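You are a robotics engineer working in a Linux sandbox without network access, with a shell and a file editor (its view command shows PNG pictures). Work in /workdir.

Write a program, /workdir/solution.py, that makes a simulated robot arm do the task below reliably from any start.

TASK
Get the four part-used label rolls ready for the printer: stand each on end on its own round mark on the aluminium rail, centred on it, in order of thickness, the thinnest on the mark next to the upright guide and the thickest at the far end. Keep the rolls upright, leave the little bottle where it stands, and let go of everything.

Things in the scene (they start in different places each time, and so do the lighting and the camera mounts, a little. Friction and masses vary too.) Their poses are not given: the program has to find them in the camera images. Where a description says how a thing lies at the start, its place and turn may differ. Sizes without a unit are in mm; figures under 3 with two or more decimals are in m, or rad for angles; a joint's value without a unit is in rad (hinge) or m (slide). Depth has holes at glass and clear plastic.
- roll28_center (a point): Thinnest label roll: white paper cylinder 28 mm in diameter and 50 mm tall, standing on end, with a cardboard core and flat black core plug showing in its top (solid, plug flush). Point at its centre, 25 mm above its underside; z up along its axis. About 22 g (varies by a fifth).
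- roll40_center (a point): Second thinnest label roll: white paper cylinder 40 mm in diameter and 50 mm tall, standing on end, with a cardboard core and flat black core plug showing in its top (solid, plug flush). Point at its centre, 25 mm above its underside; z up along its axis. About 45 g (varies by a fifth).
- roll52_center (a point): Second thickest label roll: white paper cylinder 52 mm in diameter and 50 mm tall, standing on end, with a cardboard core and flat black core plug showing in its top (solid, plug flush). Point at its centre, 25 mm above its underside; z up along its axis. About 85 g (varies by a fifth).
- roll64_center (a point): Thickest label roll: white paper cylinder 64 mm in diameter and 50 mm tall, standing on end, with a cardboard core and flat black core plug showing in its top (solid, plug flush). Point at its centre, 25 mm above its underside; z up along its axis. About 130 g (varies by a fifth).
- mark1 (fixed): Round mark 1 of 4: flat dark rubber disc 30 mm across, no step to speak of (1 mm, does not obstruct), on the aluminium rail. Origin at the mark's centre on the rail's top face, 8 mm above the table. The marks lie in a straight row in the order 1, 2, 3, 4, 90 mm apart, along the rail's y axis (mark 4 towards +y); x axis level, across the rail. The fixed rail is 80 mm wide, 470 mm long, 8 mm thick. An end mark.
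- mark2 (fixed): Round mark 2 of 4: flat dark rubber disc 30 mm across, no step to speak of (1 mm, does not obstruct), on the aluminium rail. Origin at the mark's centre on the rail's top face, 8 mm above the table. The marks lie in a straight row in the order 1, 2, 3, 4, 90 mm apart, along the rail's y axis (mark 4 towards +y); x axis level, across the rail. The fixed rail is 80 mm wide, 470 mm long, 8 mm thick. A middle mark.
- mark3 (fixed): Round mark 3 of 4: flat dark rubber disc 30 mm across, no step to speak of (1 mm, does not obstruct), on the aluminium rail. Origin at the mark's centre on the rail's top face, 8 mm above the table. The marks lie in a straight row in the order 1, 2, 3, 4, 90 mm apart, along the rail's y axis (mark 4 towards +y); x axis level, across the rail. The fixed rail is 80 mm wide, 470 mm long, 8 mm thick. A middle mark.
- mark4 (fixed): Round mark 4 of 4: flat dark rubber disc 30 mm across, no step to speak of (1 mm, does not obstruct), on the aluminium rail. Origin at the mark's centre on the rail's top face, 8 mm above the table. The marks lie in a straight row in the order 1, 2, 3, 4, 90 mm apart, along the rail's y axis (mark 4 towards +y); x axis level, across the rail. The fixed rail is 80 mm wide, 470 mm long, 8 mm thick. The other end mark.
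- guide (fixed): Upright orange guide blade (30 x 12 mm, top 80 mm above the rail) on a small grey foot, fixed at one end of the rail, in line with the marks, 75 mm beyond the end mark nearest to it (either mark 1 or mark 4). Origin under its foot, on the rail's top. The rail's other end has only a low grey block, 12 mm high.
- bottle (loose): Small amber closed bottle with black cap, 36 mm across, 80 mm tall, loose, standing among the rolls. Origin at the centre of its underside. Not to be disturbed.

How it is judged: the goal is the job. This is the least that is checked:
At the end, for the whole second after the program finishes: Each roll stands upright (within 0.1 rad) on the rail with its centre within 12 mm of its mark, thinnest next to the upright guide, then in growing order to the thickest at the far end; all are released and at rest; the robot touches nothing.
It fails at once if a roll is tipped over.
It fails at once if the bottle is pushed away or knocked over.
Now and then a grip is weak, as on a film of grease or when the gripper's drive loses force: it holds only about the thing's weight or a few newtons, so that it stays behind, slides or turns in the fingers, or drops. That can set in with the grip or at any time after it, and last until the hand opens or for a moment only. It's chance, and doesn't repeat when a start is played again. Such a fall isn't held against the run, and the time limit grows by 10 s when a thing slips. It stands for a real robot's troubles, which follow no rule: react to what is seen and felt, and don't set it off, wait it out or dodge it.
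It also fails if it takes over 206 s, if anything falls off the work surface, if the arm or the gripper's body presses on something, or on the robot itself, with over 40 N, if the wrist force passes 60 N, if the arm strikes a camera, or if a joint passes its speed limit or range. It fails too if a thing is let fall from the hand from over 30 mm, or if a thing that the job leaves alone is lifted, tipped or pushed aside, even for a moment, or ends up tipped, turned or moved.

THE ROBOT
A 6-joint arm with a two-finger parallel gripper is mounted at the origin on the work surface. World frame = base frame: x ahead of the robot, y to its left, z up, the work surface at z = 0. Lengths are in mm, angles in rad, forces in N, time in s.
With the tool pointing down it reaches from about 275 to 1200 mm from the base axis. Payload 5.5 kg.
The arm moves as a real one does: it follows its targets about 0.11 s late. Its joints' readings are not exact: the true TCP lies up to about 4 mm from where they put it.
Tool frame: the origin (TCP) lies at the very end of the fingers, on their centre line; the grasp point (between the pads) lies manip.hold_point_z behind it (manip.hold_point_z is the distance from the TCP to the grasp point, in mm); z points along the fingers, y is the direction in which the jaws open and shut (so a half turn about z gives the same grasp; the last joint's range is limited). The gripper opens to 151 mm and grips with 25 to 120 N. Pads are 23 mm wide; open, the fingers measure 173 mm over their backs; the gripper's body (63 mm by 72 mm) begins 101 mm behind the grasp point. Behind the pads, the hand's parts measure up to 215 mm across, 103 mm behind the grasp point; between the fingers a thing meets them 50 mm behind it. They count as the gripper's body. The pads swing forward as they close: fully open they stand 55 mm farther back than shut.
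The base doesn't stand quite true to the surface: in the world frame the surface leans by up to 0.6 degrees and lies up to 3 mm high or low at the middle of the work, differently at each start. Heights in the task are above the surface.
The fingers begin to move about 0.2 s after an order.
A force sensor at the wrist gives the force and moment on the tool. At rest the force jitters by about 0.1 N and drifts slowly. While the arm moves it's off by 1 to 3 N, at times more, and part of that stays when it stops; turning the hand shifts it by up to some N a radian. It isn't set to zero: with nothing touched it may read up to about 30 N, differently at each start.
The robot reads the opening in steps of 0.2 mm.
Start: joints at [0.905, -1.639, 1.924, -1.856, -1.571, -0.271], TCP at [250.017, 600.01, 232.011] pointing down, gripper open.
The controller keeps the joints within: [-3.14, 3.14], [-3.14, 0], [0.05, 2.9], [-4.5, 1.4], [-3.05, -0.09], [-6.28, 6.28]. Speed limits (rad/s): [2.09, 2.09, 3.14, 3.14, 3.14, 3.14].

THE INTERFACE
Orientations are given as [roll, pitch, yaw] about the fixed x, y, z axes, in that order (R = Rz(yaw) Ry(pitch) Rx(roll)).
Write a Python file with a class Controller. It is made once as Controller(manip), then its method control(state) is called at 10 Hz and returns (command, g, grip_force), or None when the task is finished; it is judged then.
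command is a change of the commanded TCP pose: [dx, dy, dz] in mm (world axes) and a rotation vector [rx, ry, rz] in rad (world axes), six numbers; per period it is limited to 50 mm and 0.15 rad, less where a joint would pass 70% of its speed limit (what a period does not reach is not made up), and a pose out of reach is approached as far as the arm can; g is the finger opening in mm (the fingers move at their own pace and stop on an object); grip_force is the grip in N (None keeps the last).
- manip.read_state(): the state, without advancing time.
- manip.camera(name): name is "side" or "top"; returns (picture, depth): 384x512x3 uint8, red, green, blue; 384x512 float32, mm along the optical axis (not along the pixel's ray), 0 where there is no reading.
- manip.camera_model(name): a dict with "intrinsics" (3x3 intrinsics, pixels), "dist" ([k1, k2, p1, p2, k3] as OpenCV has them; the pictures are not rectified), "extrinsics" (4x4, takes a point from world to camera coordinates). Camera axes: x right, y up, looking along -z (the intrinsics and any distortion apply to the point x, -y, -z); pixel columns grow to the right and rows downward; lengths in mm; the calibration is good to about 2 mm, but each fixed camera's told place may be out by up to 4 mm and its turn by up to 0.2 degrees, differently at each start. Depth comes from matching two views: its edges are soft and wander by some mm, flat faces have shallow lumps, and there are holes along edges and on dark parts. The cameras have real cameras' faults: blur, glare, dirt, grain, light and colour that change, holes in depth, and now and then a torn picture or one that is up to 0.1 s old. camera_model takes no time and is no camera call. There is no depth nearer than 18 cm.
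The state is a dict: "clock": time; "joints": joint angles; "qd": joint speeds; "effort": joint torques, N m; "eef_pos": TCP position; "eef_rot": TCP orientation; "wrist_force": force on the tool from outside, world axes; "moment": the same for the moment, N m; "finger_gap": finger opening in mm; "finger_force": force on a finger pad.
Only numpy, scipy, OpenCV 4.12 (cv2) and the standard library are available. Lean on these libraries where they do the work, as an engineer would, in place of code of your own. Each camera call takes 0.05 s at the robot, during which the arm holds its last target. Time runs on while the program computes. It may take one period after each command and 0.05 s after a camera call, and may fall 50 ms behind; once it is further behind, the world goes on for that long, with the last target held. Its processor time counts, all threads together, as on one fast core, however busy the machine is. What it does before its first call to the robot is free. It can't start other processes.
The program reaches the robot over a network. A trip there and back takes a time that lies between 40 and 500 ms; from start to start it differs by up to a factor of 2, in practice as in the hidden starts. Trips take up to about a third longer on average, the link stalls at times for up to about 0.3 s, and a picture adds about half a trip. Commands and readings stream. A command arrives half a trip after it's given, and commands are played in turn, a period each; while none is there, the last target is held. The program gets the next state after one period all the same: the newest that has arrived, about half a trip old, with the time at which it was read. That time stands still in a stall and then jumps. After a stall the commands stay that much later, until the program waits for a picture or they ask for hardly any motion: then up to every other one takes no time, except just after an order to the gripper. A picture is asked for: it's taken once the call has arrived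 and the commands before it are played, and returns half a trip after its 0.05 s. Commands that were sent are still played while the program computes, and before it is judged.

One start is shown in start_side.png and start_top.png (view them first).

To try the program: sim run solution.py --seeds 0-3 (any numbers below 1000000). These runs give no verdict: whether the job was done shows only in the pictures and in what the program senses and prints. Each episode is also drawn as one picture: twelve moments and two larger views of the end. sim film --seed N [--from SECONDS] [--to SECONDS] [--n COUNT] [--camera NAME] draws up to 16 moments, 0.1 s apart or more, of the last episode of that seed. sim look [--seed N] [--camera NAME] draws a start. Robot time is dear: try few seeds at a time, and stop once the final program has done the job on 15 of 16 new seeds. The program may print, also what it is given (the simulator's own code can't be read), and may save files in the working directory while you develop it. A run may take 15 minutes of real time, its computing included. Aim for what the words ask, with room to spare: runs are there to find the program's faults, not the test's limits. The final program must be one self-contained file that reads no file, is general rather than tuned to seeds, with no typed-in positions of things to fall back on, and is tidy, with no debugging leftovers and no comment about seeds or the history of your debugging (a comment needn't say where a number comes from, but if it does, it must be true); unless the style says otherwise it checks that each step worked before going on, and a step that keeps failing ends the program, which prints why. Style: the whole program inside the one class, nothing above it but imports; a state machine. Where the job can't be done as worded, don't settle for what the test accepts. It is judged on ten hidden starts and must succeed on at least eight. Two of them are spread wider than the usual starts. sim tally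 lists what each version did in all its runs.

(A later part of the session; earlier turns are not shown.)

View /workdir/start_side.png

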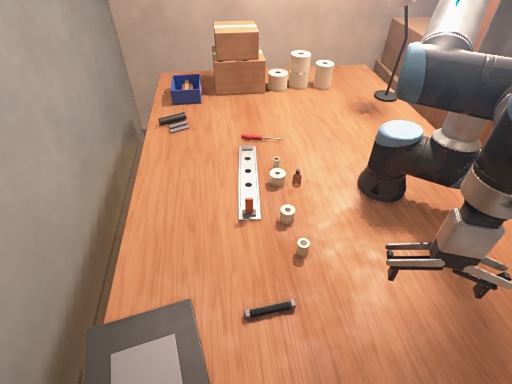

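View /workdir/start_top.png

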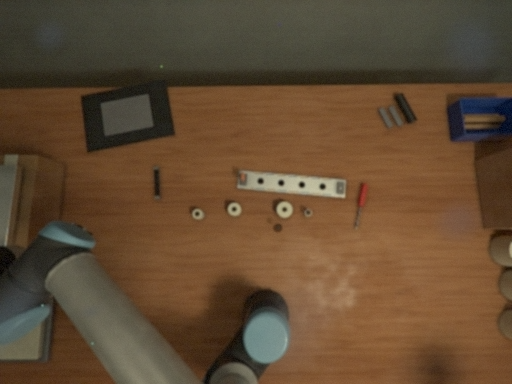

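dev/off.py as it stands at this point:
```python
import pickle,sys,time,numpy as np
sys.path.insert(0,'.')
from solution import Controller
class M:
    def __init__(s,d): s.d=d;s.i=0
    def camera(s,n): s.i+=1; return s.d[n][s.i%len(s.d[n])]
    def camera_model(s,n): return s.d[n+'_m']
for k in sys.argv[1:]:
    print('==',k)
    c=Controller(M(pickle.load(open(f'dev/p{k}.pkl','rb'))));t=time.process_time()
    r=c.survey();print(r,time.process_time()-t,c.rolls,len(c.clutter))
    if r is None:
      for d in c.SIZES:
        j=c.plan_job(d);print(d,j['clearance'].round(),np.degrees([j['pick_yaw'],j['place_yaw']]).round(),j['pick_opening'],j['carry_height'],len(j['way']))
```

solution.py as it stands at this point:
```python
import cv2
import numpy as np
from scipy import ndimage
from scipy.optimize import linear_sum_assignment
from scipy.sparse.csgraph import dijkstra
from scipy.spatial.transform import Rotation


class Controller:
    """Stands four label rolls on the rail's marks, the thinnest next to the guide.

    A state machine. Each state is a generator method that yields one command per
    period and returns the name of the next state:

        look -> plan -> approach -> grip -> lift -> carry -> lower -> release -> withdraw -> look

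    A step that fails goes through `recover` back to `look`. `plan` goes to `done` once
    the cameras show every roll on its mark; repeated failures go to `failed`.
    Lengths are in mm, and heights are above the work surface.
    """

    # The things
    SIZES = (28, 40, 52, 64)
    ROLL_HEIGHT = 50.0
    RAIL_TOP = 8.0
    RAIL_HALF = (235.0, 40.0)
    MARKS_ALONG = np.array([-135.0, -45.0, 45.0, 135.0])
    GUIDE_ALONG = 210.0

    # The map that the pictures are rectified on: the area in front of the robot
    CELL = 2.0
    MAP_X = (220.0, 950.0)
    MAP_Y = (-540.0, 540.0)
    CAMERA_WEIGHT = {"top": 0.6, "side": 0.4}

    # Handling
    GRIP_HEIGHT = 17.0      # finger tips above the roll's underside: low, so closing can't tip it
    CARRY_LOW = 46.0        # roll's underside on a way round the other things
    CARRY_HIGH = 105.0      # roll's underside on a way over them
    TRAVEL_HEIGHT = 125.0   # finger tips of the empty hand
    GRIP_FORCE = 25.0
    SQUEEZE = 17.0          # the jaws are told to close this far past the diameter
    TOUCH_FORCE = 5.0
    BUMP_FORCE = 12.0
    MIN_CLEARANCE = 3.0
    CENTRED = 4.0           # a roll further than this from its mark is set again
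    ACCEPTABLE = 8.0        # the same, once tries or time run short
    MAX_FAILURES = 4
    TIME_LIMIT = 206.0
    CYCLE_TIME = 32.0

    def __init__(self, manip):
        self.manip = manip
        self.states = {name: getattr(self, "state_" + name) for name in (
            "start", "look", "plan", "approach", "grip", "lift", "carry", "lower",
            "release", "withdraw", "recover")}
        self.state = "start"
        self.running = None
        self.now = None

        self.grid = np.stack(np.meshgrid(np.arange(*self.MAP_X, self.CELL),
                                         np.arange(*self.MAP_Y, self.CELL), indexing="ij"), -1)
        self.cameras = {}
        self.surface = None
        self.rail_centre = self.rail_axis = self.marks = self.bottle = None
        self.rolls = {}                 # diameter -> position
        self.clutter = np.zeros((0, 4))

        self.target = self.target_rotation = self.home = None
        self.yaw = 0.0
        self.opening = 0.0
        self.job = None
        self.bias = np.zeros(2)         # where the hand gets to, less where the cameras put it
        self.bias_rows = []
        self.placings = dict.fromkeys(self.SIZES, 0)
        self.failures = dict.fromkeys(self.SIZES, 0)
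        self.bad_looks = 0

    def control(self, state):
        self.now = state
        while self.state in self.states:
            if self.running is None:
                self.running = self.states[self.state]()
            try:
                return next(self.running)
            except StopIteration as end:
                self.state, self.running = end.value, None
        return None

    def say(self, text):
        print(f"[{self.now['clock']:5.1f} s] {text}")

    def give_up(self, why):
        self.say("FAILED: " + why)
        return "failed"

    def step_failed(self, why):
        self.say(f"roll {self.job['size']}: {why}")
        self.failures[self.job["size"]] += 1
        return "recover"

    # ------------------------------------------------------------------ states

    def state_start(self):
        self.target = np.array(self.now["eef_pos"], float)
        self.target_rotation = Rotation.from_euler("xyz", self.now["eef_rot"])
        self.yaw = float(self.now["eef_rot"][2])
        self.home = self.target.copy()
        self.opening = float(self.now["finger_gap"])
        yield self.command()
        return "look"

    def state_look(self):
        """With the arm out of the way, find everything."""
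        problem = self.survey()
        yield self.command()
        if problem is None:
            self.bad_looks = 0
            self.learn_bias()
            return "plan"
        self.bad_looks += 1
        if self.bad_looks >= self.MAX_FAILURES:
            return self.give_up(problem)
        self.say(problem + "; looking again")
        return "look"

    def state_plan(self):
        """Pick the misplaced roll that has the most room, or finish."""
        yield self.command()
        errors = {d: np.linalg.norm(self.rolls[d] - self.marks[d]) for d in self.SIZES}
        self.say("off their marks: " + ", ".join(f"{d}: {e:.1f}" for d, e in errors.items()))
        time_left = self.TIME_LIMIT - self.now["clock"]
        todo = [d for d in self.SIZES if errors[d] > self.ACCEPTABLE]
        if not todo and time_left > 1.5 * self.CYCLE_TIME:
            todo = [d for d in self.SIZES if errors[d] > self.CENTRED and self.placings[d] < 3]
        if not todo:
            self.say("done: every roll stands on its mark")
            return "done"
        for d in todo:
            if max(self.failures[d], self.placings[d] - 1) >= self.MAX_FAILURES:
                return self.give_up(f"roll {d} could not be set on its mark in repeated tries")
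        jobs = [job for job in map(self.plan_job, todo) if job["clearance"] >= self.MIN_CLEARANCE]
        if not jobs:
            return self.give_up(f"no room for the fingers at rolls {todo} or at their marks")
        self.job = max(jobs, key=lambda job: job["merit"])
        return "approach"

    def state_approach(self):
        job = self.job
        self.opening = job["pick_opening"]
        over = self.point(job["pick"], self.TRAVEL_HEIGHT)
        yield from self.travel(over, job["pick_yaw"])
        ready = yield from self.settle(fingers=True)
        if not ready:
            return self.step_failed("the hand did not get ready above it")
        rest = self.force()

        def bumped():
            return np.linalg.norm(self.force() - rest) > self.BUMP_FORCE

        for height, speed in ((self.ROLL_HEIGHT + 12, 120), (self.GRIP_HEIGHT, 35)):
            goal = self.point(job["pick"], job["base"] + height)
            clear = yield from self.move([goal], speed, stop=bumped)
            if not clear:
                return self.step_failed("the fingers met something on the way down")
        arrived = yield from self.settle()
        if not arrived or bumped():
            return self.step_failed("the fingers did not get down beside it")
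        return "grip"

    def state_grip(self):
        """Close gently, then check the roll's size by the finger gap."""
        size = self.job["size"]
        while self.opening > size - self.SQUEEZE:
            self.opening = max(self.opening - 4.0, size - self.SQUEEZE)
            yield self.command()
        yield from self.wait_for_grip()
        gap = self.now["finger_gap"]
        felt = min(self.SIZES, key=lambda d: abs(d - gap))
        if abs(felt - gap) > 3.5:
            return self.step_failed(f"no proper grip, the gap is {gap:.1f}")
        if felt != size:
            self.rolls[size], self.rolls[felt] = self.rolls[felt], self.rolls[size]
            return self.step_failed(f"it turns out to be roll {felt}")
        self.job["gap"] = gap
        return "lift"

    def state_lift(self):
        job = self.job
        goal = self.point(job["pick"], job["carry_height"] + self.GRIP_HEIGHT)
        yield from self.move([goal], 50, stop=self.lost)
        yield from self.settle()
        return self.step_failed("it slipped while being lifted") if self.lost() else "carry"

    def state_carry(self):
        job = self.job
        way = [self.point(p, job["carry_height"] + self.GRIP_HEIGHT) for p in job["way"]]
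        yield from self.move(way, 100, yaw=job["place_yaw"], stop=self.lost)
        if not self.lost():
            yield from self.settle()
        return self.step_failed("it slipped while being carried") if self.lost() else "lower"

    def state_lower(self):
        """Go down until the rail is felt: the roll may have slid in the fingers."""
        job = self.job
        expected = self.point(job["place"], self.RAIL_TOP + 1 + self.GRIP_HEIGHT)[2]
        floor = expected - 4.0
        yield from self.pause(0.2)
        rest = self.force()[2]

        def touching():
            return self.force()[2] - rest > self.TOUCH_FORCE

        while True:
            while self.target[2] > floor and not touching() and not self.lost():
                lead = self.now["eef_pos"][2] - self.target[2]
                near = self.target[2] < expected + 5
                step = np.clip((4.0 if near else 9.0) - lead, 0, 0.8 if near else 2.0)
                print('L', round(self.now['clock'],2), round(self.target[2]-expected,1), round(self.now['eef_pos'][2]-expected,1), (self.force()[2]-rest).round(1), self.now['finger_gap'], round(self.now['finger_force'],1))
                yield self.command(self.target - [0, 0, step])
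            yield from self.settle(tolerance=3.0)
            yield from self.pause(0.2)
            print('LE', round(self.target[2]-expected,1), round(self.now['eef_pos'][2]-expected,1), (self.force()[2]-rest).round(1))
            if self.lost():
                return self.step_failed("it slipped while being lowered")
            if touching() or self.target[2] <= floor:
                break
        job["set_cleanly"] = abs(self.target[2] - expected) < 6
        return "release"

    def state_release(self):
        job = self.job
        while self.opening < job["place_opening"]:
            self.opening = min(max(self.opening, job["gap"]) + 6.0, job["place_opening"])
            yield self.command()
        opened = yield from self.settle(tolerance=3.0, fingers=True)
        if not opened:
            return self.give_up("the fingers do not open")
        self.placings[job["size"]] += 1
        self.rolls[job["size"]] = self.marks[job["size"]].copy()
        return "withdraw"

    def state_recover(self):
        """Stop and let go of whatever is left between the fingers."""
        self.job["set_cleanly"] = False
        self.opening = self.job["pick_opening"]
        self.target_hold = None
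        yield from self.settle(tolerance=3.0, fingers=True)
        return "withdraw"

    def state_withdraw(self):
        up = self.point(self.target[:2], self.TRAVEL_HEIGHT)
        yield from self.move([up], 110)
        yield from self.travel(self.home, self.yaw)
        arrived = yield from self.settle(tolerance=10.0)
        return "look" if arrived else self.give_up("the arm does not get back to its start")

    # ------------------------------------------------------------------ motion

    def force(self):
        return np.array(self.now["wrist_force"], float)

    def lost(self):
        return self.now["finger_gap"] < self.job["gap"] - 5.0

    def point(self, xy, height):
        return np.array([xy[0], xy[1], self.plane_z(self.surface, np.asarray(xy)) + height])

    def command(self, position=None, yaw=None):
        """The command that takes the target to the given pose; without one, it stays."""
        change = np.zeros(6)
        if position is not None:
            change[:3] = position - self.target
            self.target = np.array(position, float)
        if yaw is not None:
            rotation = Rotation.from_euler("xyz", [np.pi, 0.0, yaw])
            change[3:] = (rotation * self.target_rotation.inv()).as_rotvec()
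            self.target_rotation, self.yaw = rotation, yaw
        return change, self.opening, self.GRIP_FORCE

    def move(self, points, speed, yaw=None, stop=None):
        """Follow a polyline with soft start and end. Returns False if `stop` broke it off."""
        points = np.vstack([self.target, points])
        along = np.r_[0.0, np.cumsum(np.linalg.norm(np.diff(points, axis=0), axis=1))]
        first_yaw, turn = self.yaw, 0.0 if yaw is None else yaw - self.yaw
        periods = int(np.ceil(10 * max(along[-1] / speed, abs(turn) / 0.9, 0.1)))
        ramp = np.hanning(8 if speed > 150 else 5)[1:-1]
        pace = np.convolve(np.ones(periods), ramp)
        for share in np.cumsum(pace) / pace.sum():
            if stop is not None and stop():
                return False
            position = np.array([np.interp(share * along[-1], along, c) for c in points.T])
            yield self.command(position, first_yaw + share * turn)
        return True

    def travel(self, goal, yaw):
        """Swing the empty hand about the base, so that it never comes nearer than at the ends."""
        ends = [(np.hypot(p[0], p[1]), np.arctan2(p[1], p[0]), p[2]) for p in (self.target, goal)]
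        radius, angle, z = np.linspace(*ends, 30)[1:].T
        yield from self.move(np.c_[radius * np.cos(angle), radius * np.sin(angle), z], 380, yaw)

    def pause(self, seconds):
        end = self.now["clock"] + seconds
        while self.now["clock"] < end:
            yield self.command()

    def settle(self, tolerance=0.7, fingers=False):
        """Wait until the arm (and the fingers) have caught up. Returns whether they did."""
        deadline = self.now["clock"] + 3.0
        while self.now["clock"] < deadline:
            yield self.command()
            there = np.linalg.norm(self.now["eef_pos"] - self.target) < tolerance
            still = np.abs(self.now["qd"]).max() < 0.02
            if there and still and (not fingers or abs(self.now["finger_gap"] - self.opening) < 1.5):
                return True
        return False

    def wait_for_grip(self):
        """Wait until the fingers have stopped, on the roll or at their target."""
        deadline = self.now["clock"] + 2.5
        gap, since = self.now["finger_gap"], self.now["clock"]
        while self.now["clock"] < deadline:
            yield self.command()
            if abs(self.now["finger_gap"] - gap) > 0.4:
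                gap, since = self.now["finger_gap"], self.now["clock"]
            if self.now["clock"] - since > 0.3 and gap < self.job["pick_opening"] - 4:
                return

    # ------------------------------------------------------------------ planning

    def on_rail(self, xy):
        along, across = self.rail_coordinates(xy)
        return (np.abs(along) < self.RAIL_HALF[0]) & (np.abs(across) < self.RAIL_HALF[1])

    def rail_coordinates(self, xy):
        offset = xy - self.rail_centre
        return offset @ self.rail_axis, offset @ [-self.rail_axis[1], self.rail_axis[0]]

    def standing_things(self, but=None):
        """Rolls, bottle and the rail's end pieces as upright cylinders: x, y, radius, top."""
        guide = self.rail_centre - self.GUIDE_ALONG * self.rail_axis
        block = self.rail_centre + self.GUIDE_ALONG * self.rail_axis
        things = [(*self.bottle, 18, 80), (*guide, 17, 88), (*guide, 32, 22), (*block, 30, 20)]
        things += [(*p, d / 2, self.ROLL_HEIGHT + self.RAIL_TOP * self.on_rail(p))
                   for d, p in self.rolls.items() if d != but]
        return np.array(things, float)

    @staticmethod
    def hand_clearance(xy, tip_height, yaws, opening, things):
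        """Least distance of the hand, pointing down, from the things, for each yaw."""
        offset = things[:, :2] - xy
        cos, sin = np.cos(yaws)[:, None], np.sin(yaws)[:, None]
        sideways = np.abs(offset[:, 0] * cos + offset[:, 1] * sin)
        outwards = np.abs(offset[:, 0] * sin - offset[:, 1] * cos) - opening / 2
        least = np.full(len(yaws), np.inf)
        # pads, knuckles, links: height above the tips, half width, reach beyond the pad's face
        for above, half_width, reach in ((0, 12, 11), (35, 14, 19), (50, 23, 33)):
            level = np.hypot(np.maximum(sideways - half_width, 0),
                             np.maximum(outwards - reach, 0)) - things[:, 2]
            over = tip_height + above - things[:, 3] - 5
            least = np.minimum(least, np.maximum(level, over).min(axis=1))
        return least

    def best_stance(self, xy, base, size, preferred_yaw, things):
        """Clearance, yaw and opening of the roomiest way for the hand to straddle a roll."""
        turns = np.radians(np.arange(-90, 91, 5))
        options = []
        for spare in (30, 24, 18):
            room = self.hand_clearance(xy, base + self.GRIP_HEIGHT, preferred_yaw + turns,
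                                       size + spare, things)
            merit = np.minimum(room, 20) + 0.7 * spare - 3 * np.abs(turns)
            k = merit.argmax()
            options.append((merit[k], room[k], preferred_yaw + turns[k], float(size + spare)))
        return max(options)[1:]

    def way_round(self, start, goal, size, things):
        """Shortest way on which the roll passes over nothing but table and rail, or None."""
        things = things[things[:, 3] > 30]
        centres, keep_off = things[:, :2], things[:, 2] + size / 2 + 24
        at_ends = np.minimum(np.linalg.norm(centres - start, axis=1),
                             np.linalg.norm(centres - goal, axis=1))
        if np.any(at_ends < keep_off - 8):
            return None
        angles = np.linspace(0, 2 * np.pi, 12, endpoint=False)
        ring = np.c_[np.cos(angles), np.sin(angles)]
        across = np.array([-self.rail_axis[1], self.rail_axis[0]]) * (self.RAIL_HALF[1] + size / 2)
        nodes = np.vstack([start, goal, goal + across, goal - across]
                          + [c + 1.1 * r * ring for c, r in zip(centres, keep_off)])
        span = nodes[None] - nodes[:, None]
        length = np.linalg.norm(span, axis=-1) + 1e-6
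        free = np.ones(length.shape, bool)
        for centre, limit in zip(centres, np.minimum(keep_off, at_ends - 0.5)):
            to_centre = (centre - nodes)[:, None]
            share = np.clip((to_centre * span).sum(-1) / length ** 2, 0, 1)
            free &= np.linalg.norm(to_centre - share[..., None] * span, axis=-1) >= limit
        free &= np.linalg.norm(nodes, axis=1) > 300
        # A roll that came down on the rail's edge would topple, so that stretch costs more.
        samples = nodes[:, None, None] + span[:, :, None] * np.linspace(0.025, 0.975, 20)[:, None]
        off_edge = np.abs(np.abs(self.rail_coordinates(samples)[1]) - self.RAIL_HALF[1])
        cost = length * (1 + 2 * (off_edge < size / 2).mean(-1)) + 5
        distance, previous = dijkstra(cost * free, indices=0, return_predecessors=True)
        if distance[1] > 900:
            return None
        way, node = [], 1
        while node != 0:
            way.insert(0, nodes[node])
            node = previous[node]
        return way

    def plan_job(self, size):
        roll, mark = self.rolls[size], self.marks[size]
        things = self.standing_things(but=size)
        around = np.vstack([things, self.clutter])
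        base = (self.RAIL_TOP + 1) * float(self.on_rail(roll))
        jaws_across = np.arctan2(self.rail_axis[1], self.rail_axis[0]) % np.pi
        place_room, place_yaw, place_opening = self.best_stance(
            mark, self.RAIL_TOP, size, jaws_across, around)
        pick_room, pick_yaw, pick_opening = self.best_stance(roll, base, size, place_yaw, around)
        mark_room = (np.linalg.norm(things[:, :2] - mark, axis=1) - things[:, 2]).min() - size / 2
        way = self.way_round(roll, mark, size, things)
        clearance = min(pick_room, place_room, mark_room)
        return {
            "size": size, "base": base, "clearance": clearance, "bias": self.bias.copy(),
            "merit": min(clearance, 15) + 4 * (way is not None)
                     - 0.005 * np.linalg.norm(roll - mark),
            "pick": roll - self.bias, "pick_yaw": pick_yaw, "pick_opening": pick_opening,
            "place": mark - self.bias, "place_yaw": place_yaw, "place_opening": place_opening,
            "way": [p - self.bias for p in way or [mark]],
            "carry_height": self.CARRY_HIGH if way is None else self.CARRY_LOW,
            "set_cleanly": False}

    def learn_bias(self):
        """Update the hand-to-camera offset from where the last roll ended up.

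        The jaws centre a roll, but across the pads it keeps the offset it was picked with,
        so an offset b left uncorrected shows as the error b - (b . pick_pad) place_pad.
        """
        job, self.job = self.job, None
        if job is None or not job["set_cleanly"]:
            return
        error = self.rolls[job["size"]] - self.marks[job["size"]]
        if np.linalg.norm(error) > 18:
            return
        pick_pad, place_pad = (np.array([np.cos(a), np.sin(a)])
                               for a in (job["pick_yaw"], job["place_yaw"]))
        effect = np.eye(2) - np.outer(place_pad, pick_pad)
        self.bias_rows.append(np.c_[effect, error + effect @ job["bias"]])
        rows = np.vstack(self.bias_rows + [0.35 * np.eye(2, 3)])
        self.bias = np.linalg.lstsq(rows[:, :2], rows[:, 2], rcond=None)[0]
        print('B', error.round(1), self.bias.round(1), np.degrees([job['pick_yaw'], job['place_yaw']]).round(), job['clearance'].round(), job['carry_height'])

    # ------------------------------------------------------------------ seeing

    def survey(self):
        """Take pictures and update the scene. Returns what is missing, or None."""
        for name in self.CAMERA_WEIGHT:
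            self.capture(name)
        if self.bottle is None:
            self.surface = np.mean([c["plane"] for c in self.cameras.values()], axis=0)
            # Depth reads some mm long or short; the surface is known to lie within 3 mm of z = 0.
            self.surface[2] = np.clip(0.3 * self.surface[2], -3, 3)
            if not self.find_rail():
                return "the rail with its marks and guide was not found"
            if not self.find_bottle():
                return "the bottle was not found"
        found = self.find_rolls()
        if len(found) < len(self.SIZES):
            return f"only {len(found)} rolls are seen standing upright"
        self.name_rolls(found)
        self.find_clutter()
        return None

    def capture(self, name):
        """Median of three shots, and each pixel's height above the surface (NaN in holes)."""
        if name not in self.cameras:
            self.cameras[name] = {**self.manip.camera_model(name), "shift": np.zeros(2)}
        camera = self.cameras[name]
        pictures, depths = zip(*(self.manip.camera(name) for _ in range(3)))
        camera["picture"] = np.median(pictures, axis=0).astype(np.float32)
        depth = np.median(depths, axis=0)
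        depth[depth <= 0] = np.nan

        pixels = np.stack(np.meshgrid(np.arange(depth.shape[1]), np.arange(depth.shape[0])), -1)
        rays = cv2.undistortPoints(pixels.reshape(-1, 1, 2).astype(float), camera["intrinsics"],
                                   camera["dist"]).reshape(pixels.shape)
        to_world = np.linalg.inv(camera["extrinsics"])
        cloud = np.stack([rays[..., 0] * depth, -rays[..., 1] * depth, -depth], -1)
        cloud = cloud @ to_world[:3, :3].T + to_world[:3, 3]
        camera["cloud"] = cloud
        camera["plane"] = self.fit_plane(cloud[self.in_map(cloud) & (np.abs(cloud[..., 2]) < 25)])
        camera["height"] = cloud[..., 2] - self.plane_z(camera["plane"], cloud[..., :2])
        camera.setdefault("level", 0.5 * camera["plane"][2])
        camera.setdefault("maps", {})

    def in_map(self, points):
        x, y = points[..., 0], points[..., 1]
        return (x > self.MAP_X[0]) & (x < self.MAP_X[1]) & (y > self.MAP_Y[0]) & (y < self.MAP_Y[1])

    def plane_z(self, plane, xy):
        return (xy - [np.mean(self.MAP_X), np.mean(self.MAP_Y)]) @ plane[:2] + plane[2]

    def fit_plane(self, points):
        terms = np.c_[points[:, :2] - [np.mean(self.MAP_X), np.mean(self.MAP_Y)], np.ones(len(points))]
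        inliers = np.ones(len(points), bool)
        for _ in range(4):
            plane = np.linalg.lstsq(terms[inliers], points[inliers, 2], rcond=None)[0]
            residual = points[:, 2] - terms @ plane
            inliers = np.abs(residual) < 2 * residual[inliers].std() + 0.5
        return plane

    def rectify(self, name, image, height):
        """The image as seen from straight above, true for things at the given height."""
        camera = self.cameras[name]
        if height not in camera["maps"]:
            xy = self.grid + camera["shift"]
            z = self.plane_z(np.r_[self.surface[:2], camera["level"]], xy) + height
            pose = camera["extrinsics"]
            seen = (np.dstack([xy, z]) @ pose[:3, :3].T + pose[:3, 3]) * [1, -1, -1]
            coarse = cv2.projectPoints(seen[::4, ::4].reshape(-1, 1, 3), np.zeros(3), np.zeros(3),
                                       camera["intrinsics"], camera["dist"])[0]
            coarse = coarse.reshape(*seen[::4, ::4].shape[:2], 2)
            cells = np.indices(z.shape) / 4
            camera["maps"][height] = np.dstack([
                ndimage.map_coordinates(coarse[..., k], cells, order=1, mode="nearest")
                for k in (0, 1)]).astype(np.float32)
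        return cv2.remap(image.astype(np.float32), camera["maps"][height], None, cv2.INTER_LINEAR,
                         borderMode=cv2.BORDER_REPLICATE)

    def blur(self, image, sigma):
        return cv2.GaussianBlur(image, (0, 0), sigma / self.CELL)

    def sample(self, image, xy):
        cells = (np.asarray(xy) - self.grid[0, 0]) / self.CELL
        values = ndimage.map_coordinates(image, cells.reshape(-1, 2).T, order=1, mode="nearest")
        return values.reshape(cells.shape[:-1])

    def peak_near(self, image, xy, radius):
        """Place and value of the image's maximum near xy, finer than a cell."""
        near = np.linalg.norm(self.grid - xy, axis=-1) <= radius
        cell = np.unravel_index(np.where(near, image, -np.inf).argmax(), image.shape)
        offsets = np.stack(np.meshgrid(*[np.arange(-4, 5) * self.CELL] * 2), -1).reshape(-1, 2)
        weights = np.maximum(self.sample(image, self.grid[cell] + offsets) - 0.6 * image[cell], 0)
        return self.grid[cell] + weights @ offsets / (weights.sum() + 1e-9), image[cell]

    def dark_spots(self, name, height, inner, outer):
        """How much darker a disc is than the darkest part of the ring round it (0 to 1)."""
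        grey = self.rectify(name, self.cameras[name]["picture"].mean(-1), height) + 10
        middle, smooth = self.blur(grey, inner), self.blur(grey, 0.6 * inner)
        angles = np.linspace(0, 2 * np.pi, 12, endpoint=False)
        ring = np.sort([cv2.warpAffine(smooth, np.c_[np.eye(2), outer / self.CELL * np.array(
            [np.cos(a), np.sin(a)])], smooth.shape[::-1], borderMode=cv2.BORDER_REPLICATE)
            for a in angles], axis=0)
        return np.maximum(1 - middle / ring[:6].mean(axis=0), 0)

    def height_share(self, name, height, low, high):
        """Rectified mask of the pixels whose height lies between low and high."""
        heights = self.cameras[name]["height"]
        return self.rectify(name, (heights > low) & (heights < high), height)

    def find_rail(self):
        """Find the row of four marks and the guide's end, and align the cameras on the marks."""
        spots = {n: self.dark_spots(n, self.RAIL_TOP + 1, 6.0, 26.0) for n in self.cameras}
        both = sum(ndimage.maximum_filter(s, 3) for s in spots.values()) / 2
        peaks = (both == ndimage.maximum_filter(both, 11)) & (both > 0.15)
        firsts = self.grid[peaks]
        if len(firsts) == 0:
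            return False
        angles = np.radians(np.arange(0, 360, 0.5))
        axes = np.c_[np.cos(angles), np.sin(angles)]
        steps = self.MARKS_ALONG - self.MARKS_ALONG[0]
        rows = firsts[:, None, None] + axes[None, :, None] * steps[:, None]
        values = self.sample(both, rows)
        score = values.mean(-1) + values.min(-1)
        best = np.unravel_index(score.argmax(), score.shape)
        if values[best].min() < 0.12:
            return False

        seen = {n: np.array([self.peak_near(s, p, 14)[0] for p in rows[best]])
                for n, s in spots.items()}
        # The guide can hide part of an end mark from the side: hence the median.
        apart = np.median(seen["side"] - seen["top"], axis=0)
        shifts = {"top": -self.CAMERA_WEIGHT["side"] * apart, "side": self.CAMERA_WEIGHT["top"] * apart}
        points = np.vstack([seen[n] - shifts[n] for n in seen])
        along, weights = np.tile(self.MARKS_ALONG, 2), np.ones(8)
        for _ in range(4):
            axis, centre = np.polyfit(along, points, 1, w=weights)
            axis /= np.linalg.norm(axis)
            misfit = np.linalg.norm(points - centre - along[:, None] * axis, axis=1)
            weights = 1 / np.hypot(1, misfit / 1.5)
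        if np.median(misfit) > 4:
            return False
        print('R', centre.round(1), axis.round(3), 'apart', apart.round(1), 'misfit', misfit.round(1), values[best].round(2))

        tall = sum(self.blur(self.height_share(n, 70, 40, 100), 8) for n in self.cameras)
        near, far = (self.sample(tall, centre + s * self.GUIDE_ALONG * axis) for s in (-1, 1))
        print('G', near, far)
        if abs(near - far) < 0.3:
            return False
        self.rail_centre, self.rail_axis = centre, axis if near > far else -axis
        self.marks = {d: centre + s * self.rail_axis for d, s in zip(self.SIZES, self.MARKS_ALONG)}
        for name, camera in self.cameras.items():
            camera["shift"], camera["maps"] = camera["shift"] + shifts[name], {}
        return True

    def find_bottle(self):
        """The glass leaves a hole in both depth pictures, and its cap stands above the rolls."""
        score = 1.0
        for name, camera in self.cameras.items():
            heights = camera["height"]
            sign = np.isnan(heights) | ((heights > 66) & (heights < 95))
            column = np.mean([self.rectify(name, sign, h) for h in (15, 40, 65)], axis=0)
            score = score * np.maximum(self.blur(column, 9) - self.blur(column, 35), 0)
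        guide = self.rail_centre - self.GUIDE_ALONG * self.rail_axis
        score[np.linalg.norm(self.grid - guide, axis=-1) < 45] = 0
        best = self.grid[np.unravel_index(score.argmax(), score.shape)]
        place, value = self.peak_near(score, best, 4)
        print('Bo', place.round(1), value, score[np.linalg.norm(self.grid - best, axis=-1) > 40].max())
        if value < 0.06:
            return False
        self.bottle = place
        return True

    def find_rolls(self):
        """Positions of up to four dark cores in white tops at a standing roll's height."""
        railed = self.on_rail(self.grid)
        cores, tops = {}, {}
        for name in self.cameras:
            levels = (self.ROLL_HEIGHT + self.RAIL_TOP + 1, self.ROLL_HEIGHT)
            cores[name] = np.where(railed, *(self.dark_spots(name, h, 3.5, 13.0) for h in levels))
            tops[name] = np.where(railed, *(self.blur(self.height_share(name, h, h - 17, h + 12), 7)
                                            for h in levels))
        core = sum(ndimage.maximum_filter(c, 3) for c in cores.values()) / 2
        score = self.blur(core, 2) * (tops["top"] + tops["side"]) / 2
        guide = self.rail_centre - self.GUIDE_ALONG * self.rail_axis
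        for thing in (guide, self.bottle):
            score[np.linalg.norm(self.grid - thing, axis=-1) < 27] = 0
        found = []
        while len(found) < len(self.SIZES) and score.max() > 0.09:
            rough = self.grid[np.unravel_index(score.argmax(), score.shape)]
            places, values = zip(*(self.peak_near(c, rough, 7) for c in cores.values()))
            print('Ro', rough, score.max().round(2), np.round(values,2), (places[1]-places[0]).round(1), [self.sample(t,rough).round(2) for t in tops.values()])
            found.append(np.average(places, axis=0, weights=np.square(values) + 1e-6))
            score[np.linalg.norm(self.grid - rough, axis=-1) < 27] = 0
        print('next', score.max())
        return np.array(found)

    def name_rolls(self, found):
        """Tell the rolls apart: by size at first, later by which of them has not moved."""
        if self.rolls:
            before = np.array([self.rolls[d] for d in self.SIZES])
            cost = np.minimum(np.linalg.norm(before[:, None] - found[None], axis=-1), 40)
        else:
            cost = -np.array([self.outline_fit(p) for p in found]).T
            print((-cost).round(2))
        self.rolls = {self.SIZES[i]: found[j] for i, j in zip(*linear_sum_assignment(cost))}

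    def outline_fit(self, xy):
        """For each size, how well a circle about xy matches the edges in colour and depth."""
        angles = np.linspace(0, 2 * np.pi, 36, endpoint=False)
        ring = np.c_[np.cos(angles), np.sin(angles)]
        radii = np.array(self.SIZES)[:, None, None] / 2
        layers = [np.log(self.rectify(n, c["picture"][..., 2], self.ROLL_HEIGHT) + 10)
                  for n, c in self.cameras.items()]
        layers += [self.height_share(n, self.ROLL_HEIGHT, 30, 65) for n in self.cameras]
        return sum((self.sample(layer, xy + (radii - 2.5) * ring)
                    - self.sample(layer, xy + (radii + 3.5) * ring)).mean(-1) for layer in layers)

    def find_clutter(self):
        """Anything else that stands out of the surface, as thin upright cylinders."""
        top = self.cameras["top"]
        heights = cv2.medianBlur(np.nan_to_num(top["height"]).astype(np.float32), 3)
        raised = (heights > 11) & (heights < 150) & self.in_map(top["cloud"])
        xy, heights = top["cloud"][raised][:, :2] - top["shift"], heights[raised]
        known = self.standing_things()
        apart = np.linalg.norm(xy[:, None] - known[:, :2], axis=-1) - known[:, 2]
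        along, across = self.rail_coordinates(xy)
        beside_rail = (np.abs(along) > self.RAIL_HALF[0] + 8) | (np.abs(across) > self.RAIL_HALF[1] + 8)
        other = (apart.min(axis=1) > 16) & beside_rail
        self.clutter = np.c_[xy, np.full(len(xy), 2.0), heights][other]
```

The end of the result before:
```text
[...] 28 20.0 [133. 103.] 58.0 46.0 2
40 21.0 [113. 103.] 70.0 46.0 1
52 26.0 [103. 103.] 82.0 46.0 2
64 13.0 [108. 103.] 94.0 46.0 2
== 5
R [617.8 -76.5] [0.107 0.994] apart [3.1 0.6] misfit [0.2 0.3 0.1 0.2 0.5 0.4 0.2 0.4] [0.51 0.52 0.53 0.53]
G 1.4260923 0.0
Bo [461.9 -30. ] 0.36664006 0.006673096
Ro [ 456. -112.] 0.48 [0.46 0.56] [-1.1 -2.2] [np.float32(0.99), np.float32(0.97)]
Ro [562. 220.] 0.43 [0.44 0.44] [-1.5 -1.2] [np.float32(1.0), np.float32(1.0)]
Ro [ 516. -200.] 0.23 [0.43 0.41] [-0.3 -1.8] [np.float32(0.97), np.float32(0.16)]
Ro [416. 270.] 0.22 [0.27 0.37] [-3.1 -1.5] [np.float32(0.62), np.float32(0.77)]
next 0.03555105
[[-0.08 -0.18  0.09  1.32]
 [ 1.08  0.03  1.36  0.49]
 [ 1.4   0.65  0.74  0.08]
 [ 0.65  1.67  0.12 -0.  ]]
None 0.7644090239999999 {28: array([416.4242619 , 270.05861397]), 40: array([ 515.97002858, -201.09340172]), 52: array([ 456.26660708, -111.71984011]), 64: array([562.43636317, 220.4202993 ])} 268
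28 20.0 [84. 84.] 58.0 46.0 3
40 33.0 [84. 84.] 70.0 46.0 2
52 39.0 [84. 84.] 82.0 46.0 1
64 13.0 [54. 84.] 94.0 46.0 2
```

```bash
cd /workdir; python3 - <<'E'
s=open('solution.py').read()
def rep(a,b):
    global s
    assert s.count(a)==1,a
    s=s.replace(a,b)
rep('''    A step that fails goes through `recover` back to `look`. `plan`''','''    A step that fails goes through `withdraw` back to `look`. `plan`''')
rep('"release", "withdraw", "recover")}','"release", "let_go", "withdraw")}')
rep('''    def step_failed(self, why):''','''    def step_failed(self, why, then="withdraw"):''')
rep('''        return "recover"''','''        return then''')
rep('''the gap is {gap:.1f}")''','''the gap is {gap:.1f}", "let_go")''')
rep('''be roll {felt}")''','''be roll {felt}", "let_go")''')
rep('''    def state_recover(self):
        """Stop and let go of whatever is left between the fingers."""
        self.job["set_cleanly"] = False
        self.opening = self.job["pick_opening"]
        self.target_hold = None
        yield from self.settle(tolerance=3.0, fingers=True)
        return "withdraw"
''','''    def state_let_go(self):
        """Open again after a grip that was not the one planned."""
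        self.opening = self.job["pick_opening"]
        opened = yield from self.settle(tolerance=3.0, fingers=True)
        return "withdraw" if opened else self.give_up("the fingers do not open")
''')
rep('''            tops[name] = np.where(railed, *(self.blur(self.height_share(name, h, h - 17, h + 12), 7)
                                            for h in levels))
''','''            tops[name] = np.where(railed, *(self.level_share(name, h) for h in levels))
''')
rep('''    def find_rail(self):''','''    def level_share(self, name, height):
        """Round each place, the share of the depth readings that lie near the given height."""
        level = self.blur(self.height_share(name, height, height - 17, height + 12), 7)
        read = self.blur(self.height_share(name, height, -np.inf, np.inf), 7)
        return level / np.maximum(read, 0.3)

    def find_rail(self):''')
rep("score.max() > 0.09","score.max() > 0.07")
rep('''        mark_room = (np.linalg.norm(things[:, :2] - mark, axis=1) - things[:, 2]).min() - size / 2
        way = self.way_round(roll, mark, size, things)''','''        tall = things[things[:, 3] > 30]
        mark_room = (np.linalg.norm(tall[:, :2] - mark, axis=1) - tall[:, 2]).min() - size / 2
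        way = self.way_round(roll, mark, size, tall)''')
rep('''        things = things[things[:, 3] > 30]
        centres''','''        centres''')
rep('''self.state, self.running = end.value, None
''','''self.state, self.running = end.value, None
                print('S', round(state['clock'],1), self.state, state['finger_gap'], round(state['finger_force'],1))
''')
open('solution.py','w').write(s)
E
python3 dev/off.py 0 1 2 3 4 5 | grep -E "^Ro|next"; sim run solution.py --seeds 0
```

```text
Ro [438. -82.] 0.54 [0.47 0.65] [-0.6 -1.8] [np.float32(0.99), np.float32(0.99)]
Ro [ 462. -230.] 0.51 [0.47 0.57] [ 0.8 -1.3] [np.float32(1.0), np.float32(1.0)]
Ro [442. 270.] 0.5 [0.42 0.63] [-0.5 -2.6] [np.float32(0.98), np.float32(0.97)]
Ro [448. 120.] 0.2 [0.17 0.46] [-0.4 -1.7] [np.float32(0.67), np.float32(0.66)]
next 0.018951444
Ro [ 492. -156.] 0.52 [0.5  0.59] [-0.3 -2. ] [np.float32(1.0), np.float32(1.0)]
Ro [374. 208.] 0.51 [0.48 0.6 ] [-0.5 -3.5] [np.float32(1.0), np.float32(1.0)]
Ro [ 360. -236.] 0.47 [0.46 0.54] [ 0.6 -1.9] [np.float32(0.95), np.float32(0.97)]
Ro [484.  10.] 0.31 [0.27 0.49] [-0.9 -2.6] [np.float32(0.76), np.float32(0.94)]
next 0.016855875
Ro [438. 260.] 0.52 [0.47 0.65] [-2.9 -2.7] [np.float32(0.95), np.float32(0.99)]
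Ro [ 482. -148.] 0.51 [0.46 0.6 ] [-0.5 -3. ] [np.float32(1.0), np.float32(1.0)]
Ro [ 394. -188.] 0.5 [0.48 0.56] [ 0.2 -3.2] [np.float32(1.0), np.float32(1.0)]
Ro [552. -66.] 0.23 [0.22 0.43] [-1.  -2.5] [np.float32(0.69), np.float32(0.74)]
next 0.018817334
Ro [ 448. -148.] 0.54 [0.51 0.6 ] [-0.6 -2. ] [np.float32(1.0), np.float32(1.0)]
Ro [514. 302.] 0.53 [0.44 0.64] [ 0.1 -1.4] [np.float32(1.0), np.float32(1.0)]
Ro [480. 132.] 0.52 [0.46 0.64] [-0.1 -1.5] [np.float32(0.97), np.float32(0.98)]
Ro [ 566. -156.] 0.27 [0.29 0.47] [-1.2 -1.6] [np.float32(0.66), np.float32(0.88)]
next 0.015760114
Ro [ 556. -176.] 0.47 [0.46 0.52] [-0.7 -0.5] [np.float32(1.0), np.float32(0.99)]
Ro [ 426. -146.] 0.45 [0.46 0.45] [-0.2 -0.7] [np.float32(1.0), np.float32(1.0)]
Ro [486. 104.] 0.44 [0.44 0.5 ] [ 0.  -0.7] [np.float32(0.93), np.float32(0.98)]
Ro [478. 298.] 0.26 [0.28 0.46] [ 0.  -1.5] [np.float32(0.68), np.float32(0.74)]
next 0.011414178
Ro [ 456. -112.] 0.49 [0.46 0.56] [-1.1 -2.2] [np.float32(0.99), np.float32(1.0)]
Ro [562. 220.] 0.43 [0.44 0.44] [-1.5 -1.2] [np.float32(1.0), np.float32(1.0)]
Ro [ 516. -198.] 0.33 [0.43 0.41] [-0.3 -1.8] [np.float32(0.97), np.float32(0.78)]
Ro [416. 270.] 0.22 [0.27 0.37] [-3.1 -1.5] [np.float32(0.62), np.float32(0.84)]
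next 0.046975702
seed 0: ran (143.71 s, 1.58 s of it while the program computed)
  peaks (forces smoothed over 0.04 s; joint_speed as a share of its limit): {'wrist_N': 57.72, 'joint_speed': 0.39}
  printed:
    S 0.0 look 150.809 0.0
    R [636.5 -24.8] [-0.239 -0.971] apart [-5.7 -0.8] misfit [0.6 0.2 0.2 0.4 2.2 0.1 0.4 0.2] [0.47 0.58 0.6  0.56]
    G 1.584228 0.0
    Bo [381.6  97.8] 0.38089606 0.0081950035
    Ro [438. -82.] 0.54 [0.47 0.65] [-0.6 -1.7] [np.float32(0.98), np.float32(1.0)]
    Ro [ 462. -230.] 0.51 [0.47 0.57] [ 0.8 -1.3] [np.float32(1.0), np.float32(1.0)]
    Ro [442. 270.] 0.49 [0.42 0.63] [-0.5 -2.4] [np.float32(0.97), np.float32(0.97)]
    Ro [448. 120.] 0.22 [0.17 0.46] [-0.3 -1.3] [np.float32(0.63), np.float32(0.82)]
    next 0.024514036
    [[-0.06 -0.41  0.12  1.26]
     [ 0.94 -0.01  2.19  0.45]
     [ 1.63  0.77  0.78  0.09]
     [ 0.64  1.91  0.24  0.02]]
    S 3.7 plan 150.809 0.0
    [  3.8 s] off their marks: 28: 220.4, 40: 323.8, 52: 188.3, 64: 160.0
    S 3.8 approach 150.809 0.0
    S 10.1 grip 93.92699999999999 0.0
    S 11.7 lift 62.857 25.6
    S 13.3 carry 62.857 27.0
    S 15.9 lower 62.857 27.0
    L 16.17 37.0 36.9 0.0 62.857 27.0
    L 16.27 35.0 36.9 0.0 62.857 27.0
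    L 16.38 33.0 36.9 0.1 62.857 27.0
    L 16.4 31.0 36.9 -0.1 62.857 27.0
    L 16.58 29.0 36.7 0.4 62.857 27.0
    L 16.68 27.7 35.5 0.0 62.857 27.0
    L 16.78 26.5 34.0 0.1 62.857 27.0
    L 16.88 25.0 32.1 0.3 62.857 27.0
    L 16.98 23.1 30.2 0.0 62.857 27.0
    L 17.07 21.2 28.5 0.3 62.857 27.0
    L 17.18 19.5 27.2 0.2 62.857 27.0
    L 17.28 18.2 25.7 0.2 62.857 27.0
    L 17.38 16.7 24.2 -0.2 62.857 27.0
    L 17.48 15.2 22.2 -0.5 62.857 27.0
    L 17.58 13.2 20.4 -0.3 62.857 27.0
    L 17.68 11.4 18.9 -0.1 62.857 27.0
    L 17.78 9.9 17.5 0.1 62.857 27.0
    L 17.88 8.5 16.0 0.0 62.857 27.0
    L 17.98 7.0 14.3 0.2 62.857 27.0
    L 18.07 5.3 12.7 0.4 62.857 27.0
    L 18.18 3.7 10.7 -0.3 62.857 27.0
    L 18.27 3.7 9.3 -0.0 62.857 27.0
    L 18.38 3.7 7.9 0.5 62.857 27.0
    L 18.48 3.7 6.3 0.1 62.857 27.0
    L 18.57 2.9 4.8 0.4 62.857 27.0
    L 18.68 2.1 3.7 0.0 62.857 27.0
    L 18.78 1.3 3.6 0.1 62.857 27.0
    L 18.87 0.5 3.6 0.1 62.857 27.0
    L 18.98 -0.3 3.3 -0.1 62.857 27.0
    L 19.07 -0.7 2.6 -0.1 62.857 27.0
    L 19.18 -1.4 1.7 0.3 62.857 27.0
    L 19.28 -2.2 0.9 0.0 62.857 27.0
    L 19.38 -3.0 0.1 -0.1 62.857 27.0
    L 19.48 -3.8 -0.4 -0.3 62.857 27.0
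    LE -4.4 -1.8 50.4
    S 22.8 release 62.857 31.0
    S 23.9 withdraw 93.92699999999999 0.0
    S 28.8 look 93.92699999999999 0.0
    Ro [438. -82.] 0.54 [0.48 0.65] [-0.6 -1.7] [np.float32(1.0), np.float32(1.0)]
    Ro [ 610. -156.] 0.53 [0.47 0.61] [0.7 0.6] [np.float32(1.0), np.float32(1.0)]
    Ro [442. 270.] 0.49 [0.41 0.63] [-0.5 -2.4] [np.float32(0.96), np.float32(0.98)]
    Ro [448. 120.] 0.25 [0.17 0.46] [-0.4 -1.5] [np.float32(0.77), np.float32(0.86)]
    next 0.015385437
    B [ 5.2 -0.1] [ 4.4 -1.1] [76. 76.] 27.0 46.0
    S 32.2 plan 93.92699999999999 0.0
    [ 32.4 s] off their marks: 28: 220.4, 40: 323.8, 52: 188.3, 64: 5.2
    S 32.4 approach 93.92699999999999 0.0
    S 38.3 grip 81.977 0.0
    S 40.0 lift 50.907000000000004 24.8
    S 41.7 carry 50.907000000000004 26.0
    S 44.3 lower 50.907000000000004 26.0
    L 44.47 37.0 36.9 0.0 50.907000000000004 26.0
    L 44.56 35.0 37.0 0.0 50.907000000000004 26.0
    L 44.65 33.0 37.0 -0.2 50.907000000000004 26.0
    L 44.76 31.0 37.0 -0.0 50.907000000000004 26.0
    L 44.86 29.0 37.0 0.1 50.907000000000004 26.0
    L 44.96 28.0 36.6 0.2 50.907000000000004 26.0
    L 45.06 27.6 34.9 0.4 50.907000000000004 26.0
    L 45.17 25.9 32.8 -0.0 50.907000000000004 26.0
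    L 45.26 23.9 31.0 0.1 50.907000000000004 26.0
    L 45.35 22.0 29.3 0.1 50.907000000000004 26.0
    L 45.47 20.3 28.0 -0.1 50.907000000000004 26.0
    L 45.57 19.0 27.2 0.5 50.907000000000004 26.0
    L 45.66 18.2 25.8 0.2 50.907000000000004 26.0
    L 45.76 16.8 23.9 0.2 50.907000000000004 26.0
    L 45.87 14.9 21.9 -0.1 50.907000000000004 26.0
    L 45.97 12.9 20.2 -0.0 50.907000000000004 26.0
    L 46.07 11.2 19.0 -0.2 50.907000000000004 26.0
    L 46.17 10.0 17.9 0.4 50.907000000000004 26.0
    L 46.26 8.9 16.6 0.3 50.907000000000004 26.0
    L 46.37 7.6 14.6 -0.1 50.907000000000004 26.0
    L 46.45 5.6 13.0 -0.3 50.907000000000004 26.0
    L 46.56 4.0 11.2 0.1 50.907000000000004 26.0
    L 46.67 4.0 9.9 0.3 50.907000000000004 26.0
    L 46.76 4.0 8.8 0.4 50.907000000000004 26.0
    L 46.87 4.0 7.3 0.0 50.907000000000004 26.0
    L 46.96 3.3 5.6 0.0 50.907000000000004 26.0
    L 47.06 2.5 4.3 -0.3 50.907000000000004 26.0
    L 47.17 1.7 4.0 0.2 50.907000000000004 26.0
    L 47.27 0.9 4.0 0.1 50.907000000000004 26.0
    L 47.36 0.1 3.8 0.1 50.907000000000004 26.0
    L 47.47 -0.2 3.2 0.0 50.907000000000004 26.0
    L 47.57 -0.8 2.4 0.0 50.907000000000004 26.0
    L 47.66 -1.6 1.7 -0.0 50.907000000000004 26.0
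    L 47.76 -2.3 0.9 0.2 50.907000000000004 26.0
    L 47.86 -3.1 0.2 0.1 50.907000000000004 26.0
    L 47.97 -3.8 -0.3 0.2 50.907000000000004 26.0
    LE -4.3 -1.7 46.6
    S 51.4 release 50.907000000000004 30.3
    S 52.5 withdraw 81.738 0.0
    S 57.0 look 81.977 0.0
    Ro [626. -66.] 0.54 [0.46 0.65] [0.3 0.4] [np.float32(1.0), np.float32(1.0)]
    Ro [ 610. -156.] 0.53 [0.48 0.62] [0.7 0.6] [np.float32(1.0), np.float32(1.0)]
    Ro [442. 270.] 0.49 [0.41 0.63] [-0.5 -2.4] [np.float32(0.98), np.float32(0.97)]
    Ro [448. 120.] 0.22 [0.17 0.46] [-0.4 -1.5] [np.float32(0.61), np.float32(0.85)]
    next 0.0070633963
    B [0.5 1.6] [ 4.5 -1.1] [76. 76.] 31.0 46.0
    S 60.3 plan 81.977 0.0
    [ 60.4 s] off their marks: 28: 220.4, 40: 323.8, 52: 1.7, 64: 5.2
    S 60.4 approach 81.977 0.0
    S 65.8 grip 58.077000000000005 0.0
    S 67.5 lift 26.529 24.5
    S 69.2 carry 26.529 24.9
    S 72.2 lower 26.529 24.9
    L 72.46 37.0 37.0 0.0 26.529 24.9
    L 72.58 35.0 37.0 -0.0 26.529 24.9
    L 72.67 33.0 37.0 -0.2 26.529 24.9
    L 72.78 31.0 37.0 -0.0 26.529 24.9
    L 72.88 29.0 36.9 0.2 26.529 24.9
    L 72.96 27.9 35.9 -0.3 26.529 24.9
    L 73.07 26.9 33.9 0.0 26.529 24.9
    L 73.17 24.9 31.8 -0.0 26.529 24.9
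    L 73.27 22.9 29.9 -0.0 26.529 24.9
    L 73.36 20.9 28.5 -0.4 26.529 24.9
    L 73.47 19.5 27.1 0.5 26.529 24.9
    L 73.56 18.1 25.8 0.1 26.529 24.9
    L 73.67 16.8 23.5 0.3 26.529 24.9
    L 73.77 14.8 21.7 0.1 26.529 24.9
    L 73.88 12.8 20.0 0.0 26.529 24.9
    L 73.97 11.0 18.6 0.1 26.529 24.9
    L 74.08 9.6 17.2 0.4 26.529 24.9
    L 74.17 8.2 15.5 0.4 26.529 24.9
    L 74.26 6.5 13.8 -0.3 26.529 24.9
    L 74.38 4.8 11.6 -0.0 26.529 24.9
    L 74.38 4.8 11.5 0.0 26.529 24.9
    L 74.58 4.8 8.7 0.7 26.529 24.9
    L 74.67 4.7 7.2 -0.1 26.529 24.9
    L 74.78 3.9 6.4 0.6 26.529 24.9
    L 74.87 3.1 5.5 -0.2 26.529 24.9
    L 74.97 2.3 4.9 -0.2 26.529 24.9
    L 75.08 1.5 4.7 0.2 26.529 24.9
    L 75.17 0.7 4.2 -0.0 26.529 24.9
    L 75.27 0.2 3.4 0.1 26.529 24.9
    L 75.38 -0.6 2.6 0.1 26.529 24.9
    L 75.46 -1.4 1.9 0.3 26.529 24.9
    L 75.58 -2.1 1.0 0.1 26.529 24.9
    L 75.67 -2.9 0.4 0.3 26.529 24.9
    L 75.78 -3.6 -0.3 0.1 26.529 24.9
    LE -4.3 -1.4 52.0
    S 79.2 release 26.529 30.5
    S 80.3 withdraw 57.599000000000004 0.0
    S 84.4 look 58.077000000000005 0.0
    Ro [626. -66.] 0.54 [0.47 0.65] [0.3 0.4] [np.float32(1.0), np.float32(1.0)]
    Ro [ 610. -156.] 0.53 [0.48 0.62] [0.7 0.6] [np.float32(1.0), np.float32(1.0)]
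    Ro [442. 270.] 0.5 [0.41 0.63] [-0.5 -2.4] [np.float32(0.96), np.float32(0.99)]
    Ro [668. 110.] 0.33 [0.31 0.58] [-0.7  0.2] [np.float32(0.65), np.float32(0.88)]
    next 0.0151434075
    B [0.1 3.7] [4.5 2.1] [46. 76.] 21.0 46.0
    S 87.7 plan 58.077000000000005 0.0
    [ 87.8 s] off their marks: 28: 3.7, 40: 323.8, 52: 1.7, 64: 5.2
    S 87.8 approach 58.077000000000005 0.0
    S 92.7 grip 70.027 0.0
    S 94.4 lift 38.718 24.7
    S 96.1 carry 38.718 25.3
    S 100.1 lower 38.718 25.3
    L 100.27 37.0 37.0 0.0 38.718 25.3
    L 100.36 35.0 37.0 0.2 38.718 25.3
    L 100.46 33.0 37.0 0.2 38.718 25.3
    L 100.56 31.0 37.0 0.3 38.718 25.3
    L 100.66 29.0 37.0 0.2 38.718 25.3
    L 100.77 28.0 36.0 0.4 38.718 25.3
    L 100.87 27.0 34.2 0.1 38.718 25.3
    L 100.96 25.2 32.3 0.5 38.718 25.3
    L 101.06 23.3 30.3 0.4 38.718 25.3
    L 101.16 21.3 28.7 -0.2 38.718 25.3
    L 101.25 19.7 27.8 0.3 38.718 25.3
    L 101.35 18.8 26.5 0.8 38.718 25.3
    L 101.46 17.5 24.5 1.0 38.718 25.3
    L 101.57 15.5 22.5 0.0 38.718 25.3
    L 101.66 13.5 20.8 0.5 38.718 25.3
    L 101.77 11.8 19.3 0.1 38.718 25.3
    L 101.87 10.3 18.2 0.7 38.718 25.3
    L 101.97 9.2 16.6 0.9 38.718 25.3
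    L 102.07 7.6 14.7 0.4 38.718 25.3
    L 102.16 5.7 13.0 0.6 38.718 25.3
    L 102.27 4.0 11.2 0.4 38.718 25.3
    L 102.37 4.0 9.9 -0.0 38.718 25.3
    L 102.47 4.0 8.5 0.4 38.718 25.3
    L 102.57 4.0 6.8 0.1 38.718 25.3
    L 102.67 3.2 5.0 0.2 38.718 25.3
    L 102.76 2.4 4.2 0.0 38.718 25.3
    L 102.86 1.6 4.0 0.6 38.718 25.3
    L 102.97 0.8 4.0 0.4 38.718 25.3
    L 103.06 0.0 3.7 0.6 38.718 25.3
    L 103.16 -0.3 2.9 0.4 38.718 25.3
    L 103.27 -1.1 2.1 0.4 38.718 25.3
    L 103.36 -1.9 1.3 0.3 38.718 25.3
    L 103.45 -2.7 0.6 0.1 38.718 25.3
    L 103.57 -3.4 -0.1 4.6 38.718 25.7
    LE -4.1 -1.2 48.8
    S 107.0 release 38.718 30.3
    S 108.1 withdraw 70.027 0.0
    S 112.3 look 70.027 0.0
    Ro [626. -66.] 0.54 [0.47 0.65] [0.3 0.4] [np.float32(1.0), np.float32(1.0)]
    Ro [ 610. -156.] 0.53 [0.48 0.62] [0.7 0.6] [np.float32(1.0), np.float32(1.0)]
    Ro [648.  20.] 0.5 [0.45 0.63] [0.2 0.4] [np.float32(0.9), np.float32(0.97)]
    Ro [668. 110.] 0.35 [0.31 0.57] [-0.5  0.3] [np.float32(0.73), np.float32(0.88)]
    next 0.011169445
    B [0.9 1.3] [4.7 2.1] [76. 76.] 39.0 46.0
    S 115.5 plan 70.027 0.0
    [115.7 s] off their marks: 28: 3.7, 40: 1.6, 52: 1.7, 64: 5.2
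    S 115.7 approach 70.027 0.0
    S 122.0 grip 93.92699999999999 0.0
    S 123.8 lift 62.857 25.6
    S 125.2 carry 62.857 27.0
    S 126.0 lower 62.857 27.0
    L 126.25 37.0 36.9 0.0 62.857 27.0
    L 126.34 35.0 36.9 -0.0 62.857 27.0
    L 126.43 33.0 36.9 0.1 62.857 27.0
    L 126.54 31.0 36.9 0.0 62.857 27.0
    L 126.64 29.0 36.9 -0.1 62.857 27.0
    L 126.75 27.9 36.4 0.2 62.857 27.0
    L 126.84 27.4 34.9 0.1 62.857 27.0
    L 126.95 25.9 32.7 -0.0 62.857 27.0
    L 127.05 23.9 30.7 0.1 62.857 27.0
    L 127.15 21.9 29.0 -0.2 62.857 27.0
    L 127.23 20.0 28.0 -0.4 62.857 27.0
    L 127.34 19.0 27.1 0.3 62.857 27.0
    L 127.45 18.1 25.5 -0.2 62.857 27.0
    L 127.53 16.5 24.0 0.1 62.857 27.0
    L 127.65 15.0 21.7 0.2 62.857 27.0
    L 127.75 13.0 19.9 0.0 62.857 27.0
    L 127.84 11.0 18.9 0.1 62.857 27.0
    L 127.94 9.9 17.9 -0.4 62.857 27.0
    L 128.05 8.9 16.3 0.1 62.857 27.0
    L 128.14 7.3 14.8 0.2 62.857 27.0
    L 128.24 5.8 12.9 -0.0 62.857 27.0
    L 128.35 3.9 11.0 -0.1 62.857 27.0
    L 128.45 3.9 9.8 0.0 62.857 27.0
    L 128.54 3.9 8.7 0.2 62.857 27.0
    L 128.65 3.9 7.1 0.1 62.857 27.0
    L 128.74 3.1 5.7 0.0 62.857 27.0
    L 128.84 2.3 4.2 0.1 62.857 27.0
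    L 128.94 1.5 3.9 -0.2 62.857 27.0
    L 129.04 0.7 3.8 -0.2 62.857 27.0
    L 129.14 -0.1 3.7 0.2 62.857 27.0
    L 129.24 -0.3 3.0 0.1 62.857 27.0
    L 129.34 -1.0 2.3 -0.1 62.857 27.0
    L 129.43 -1.7 1.5 -0.1 62.857 27.0
    L 129.55 -2.5 0.6 -0.3 62.857 27.0
    LE -3.3 -0.6 55.8
    S 132.8 release 62.857 31.5
    S 133.9 withdraw 93.688 0.0
    S 138.8 look 93.92699999999999 0.0
    Ro [626. -66.] 0.55 [0.47 0.65] [0.3 0.4] [np.float32(1.0), np.float32(1.0)]
    Ro [ 604. -156.] 0.53 [0.48 0.6 ] [0.6 0.6] [np.float32(1.0), np.float32(1.0)]
    Ro [648.  20.] 0.5 [0.45 0.63] [0.2 0.4] [np.float32(0.88), np.float32(0.98)]
    Ro [668. 110.] 0.36 [0.32 0.57] [-0.5  0.3] [np.float32(0.78), np.float32(0.88)]
    next 0.009663214
    B [ 0.8 -0.8] [4.9 2.1] [76. 76.] 33.0 46.0
    S 142.0 plan 93.92699999999999 0.0
    [142.1 s] off their marks: 28: 3.7, 40: 1.6, 52: 1.7, 64: 1.1
    [142.1 s] done: every roll stands on its mark
    S 142.1 done 93.92699999999999 0.0
seed 0 drawn, picture: /workdir/pics/film_8_0.png
1 run
```

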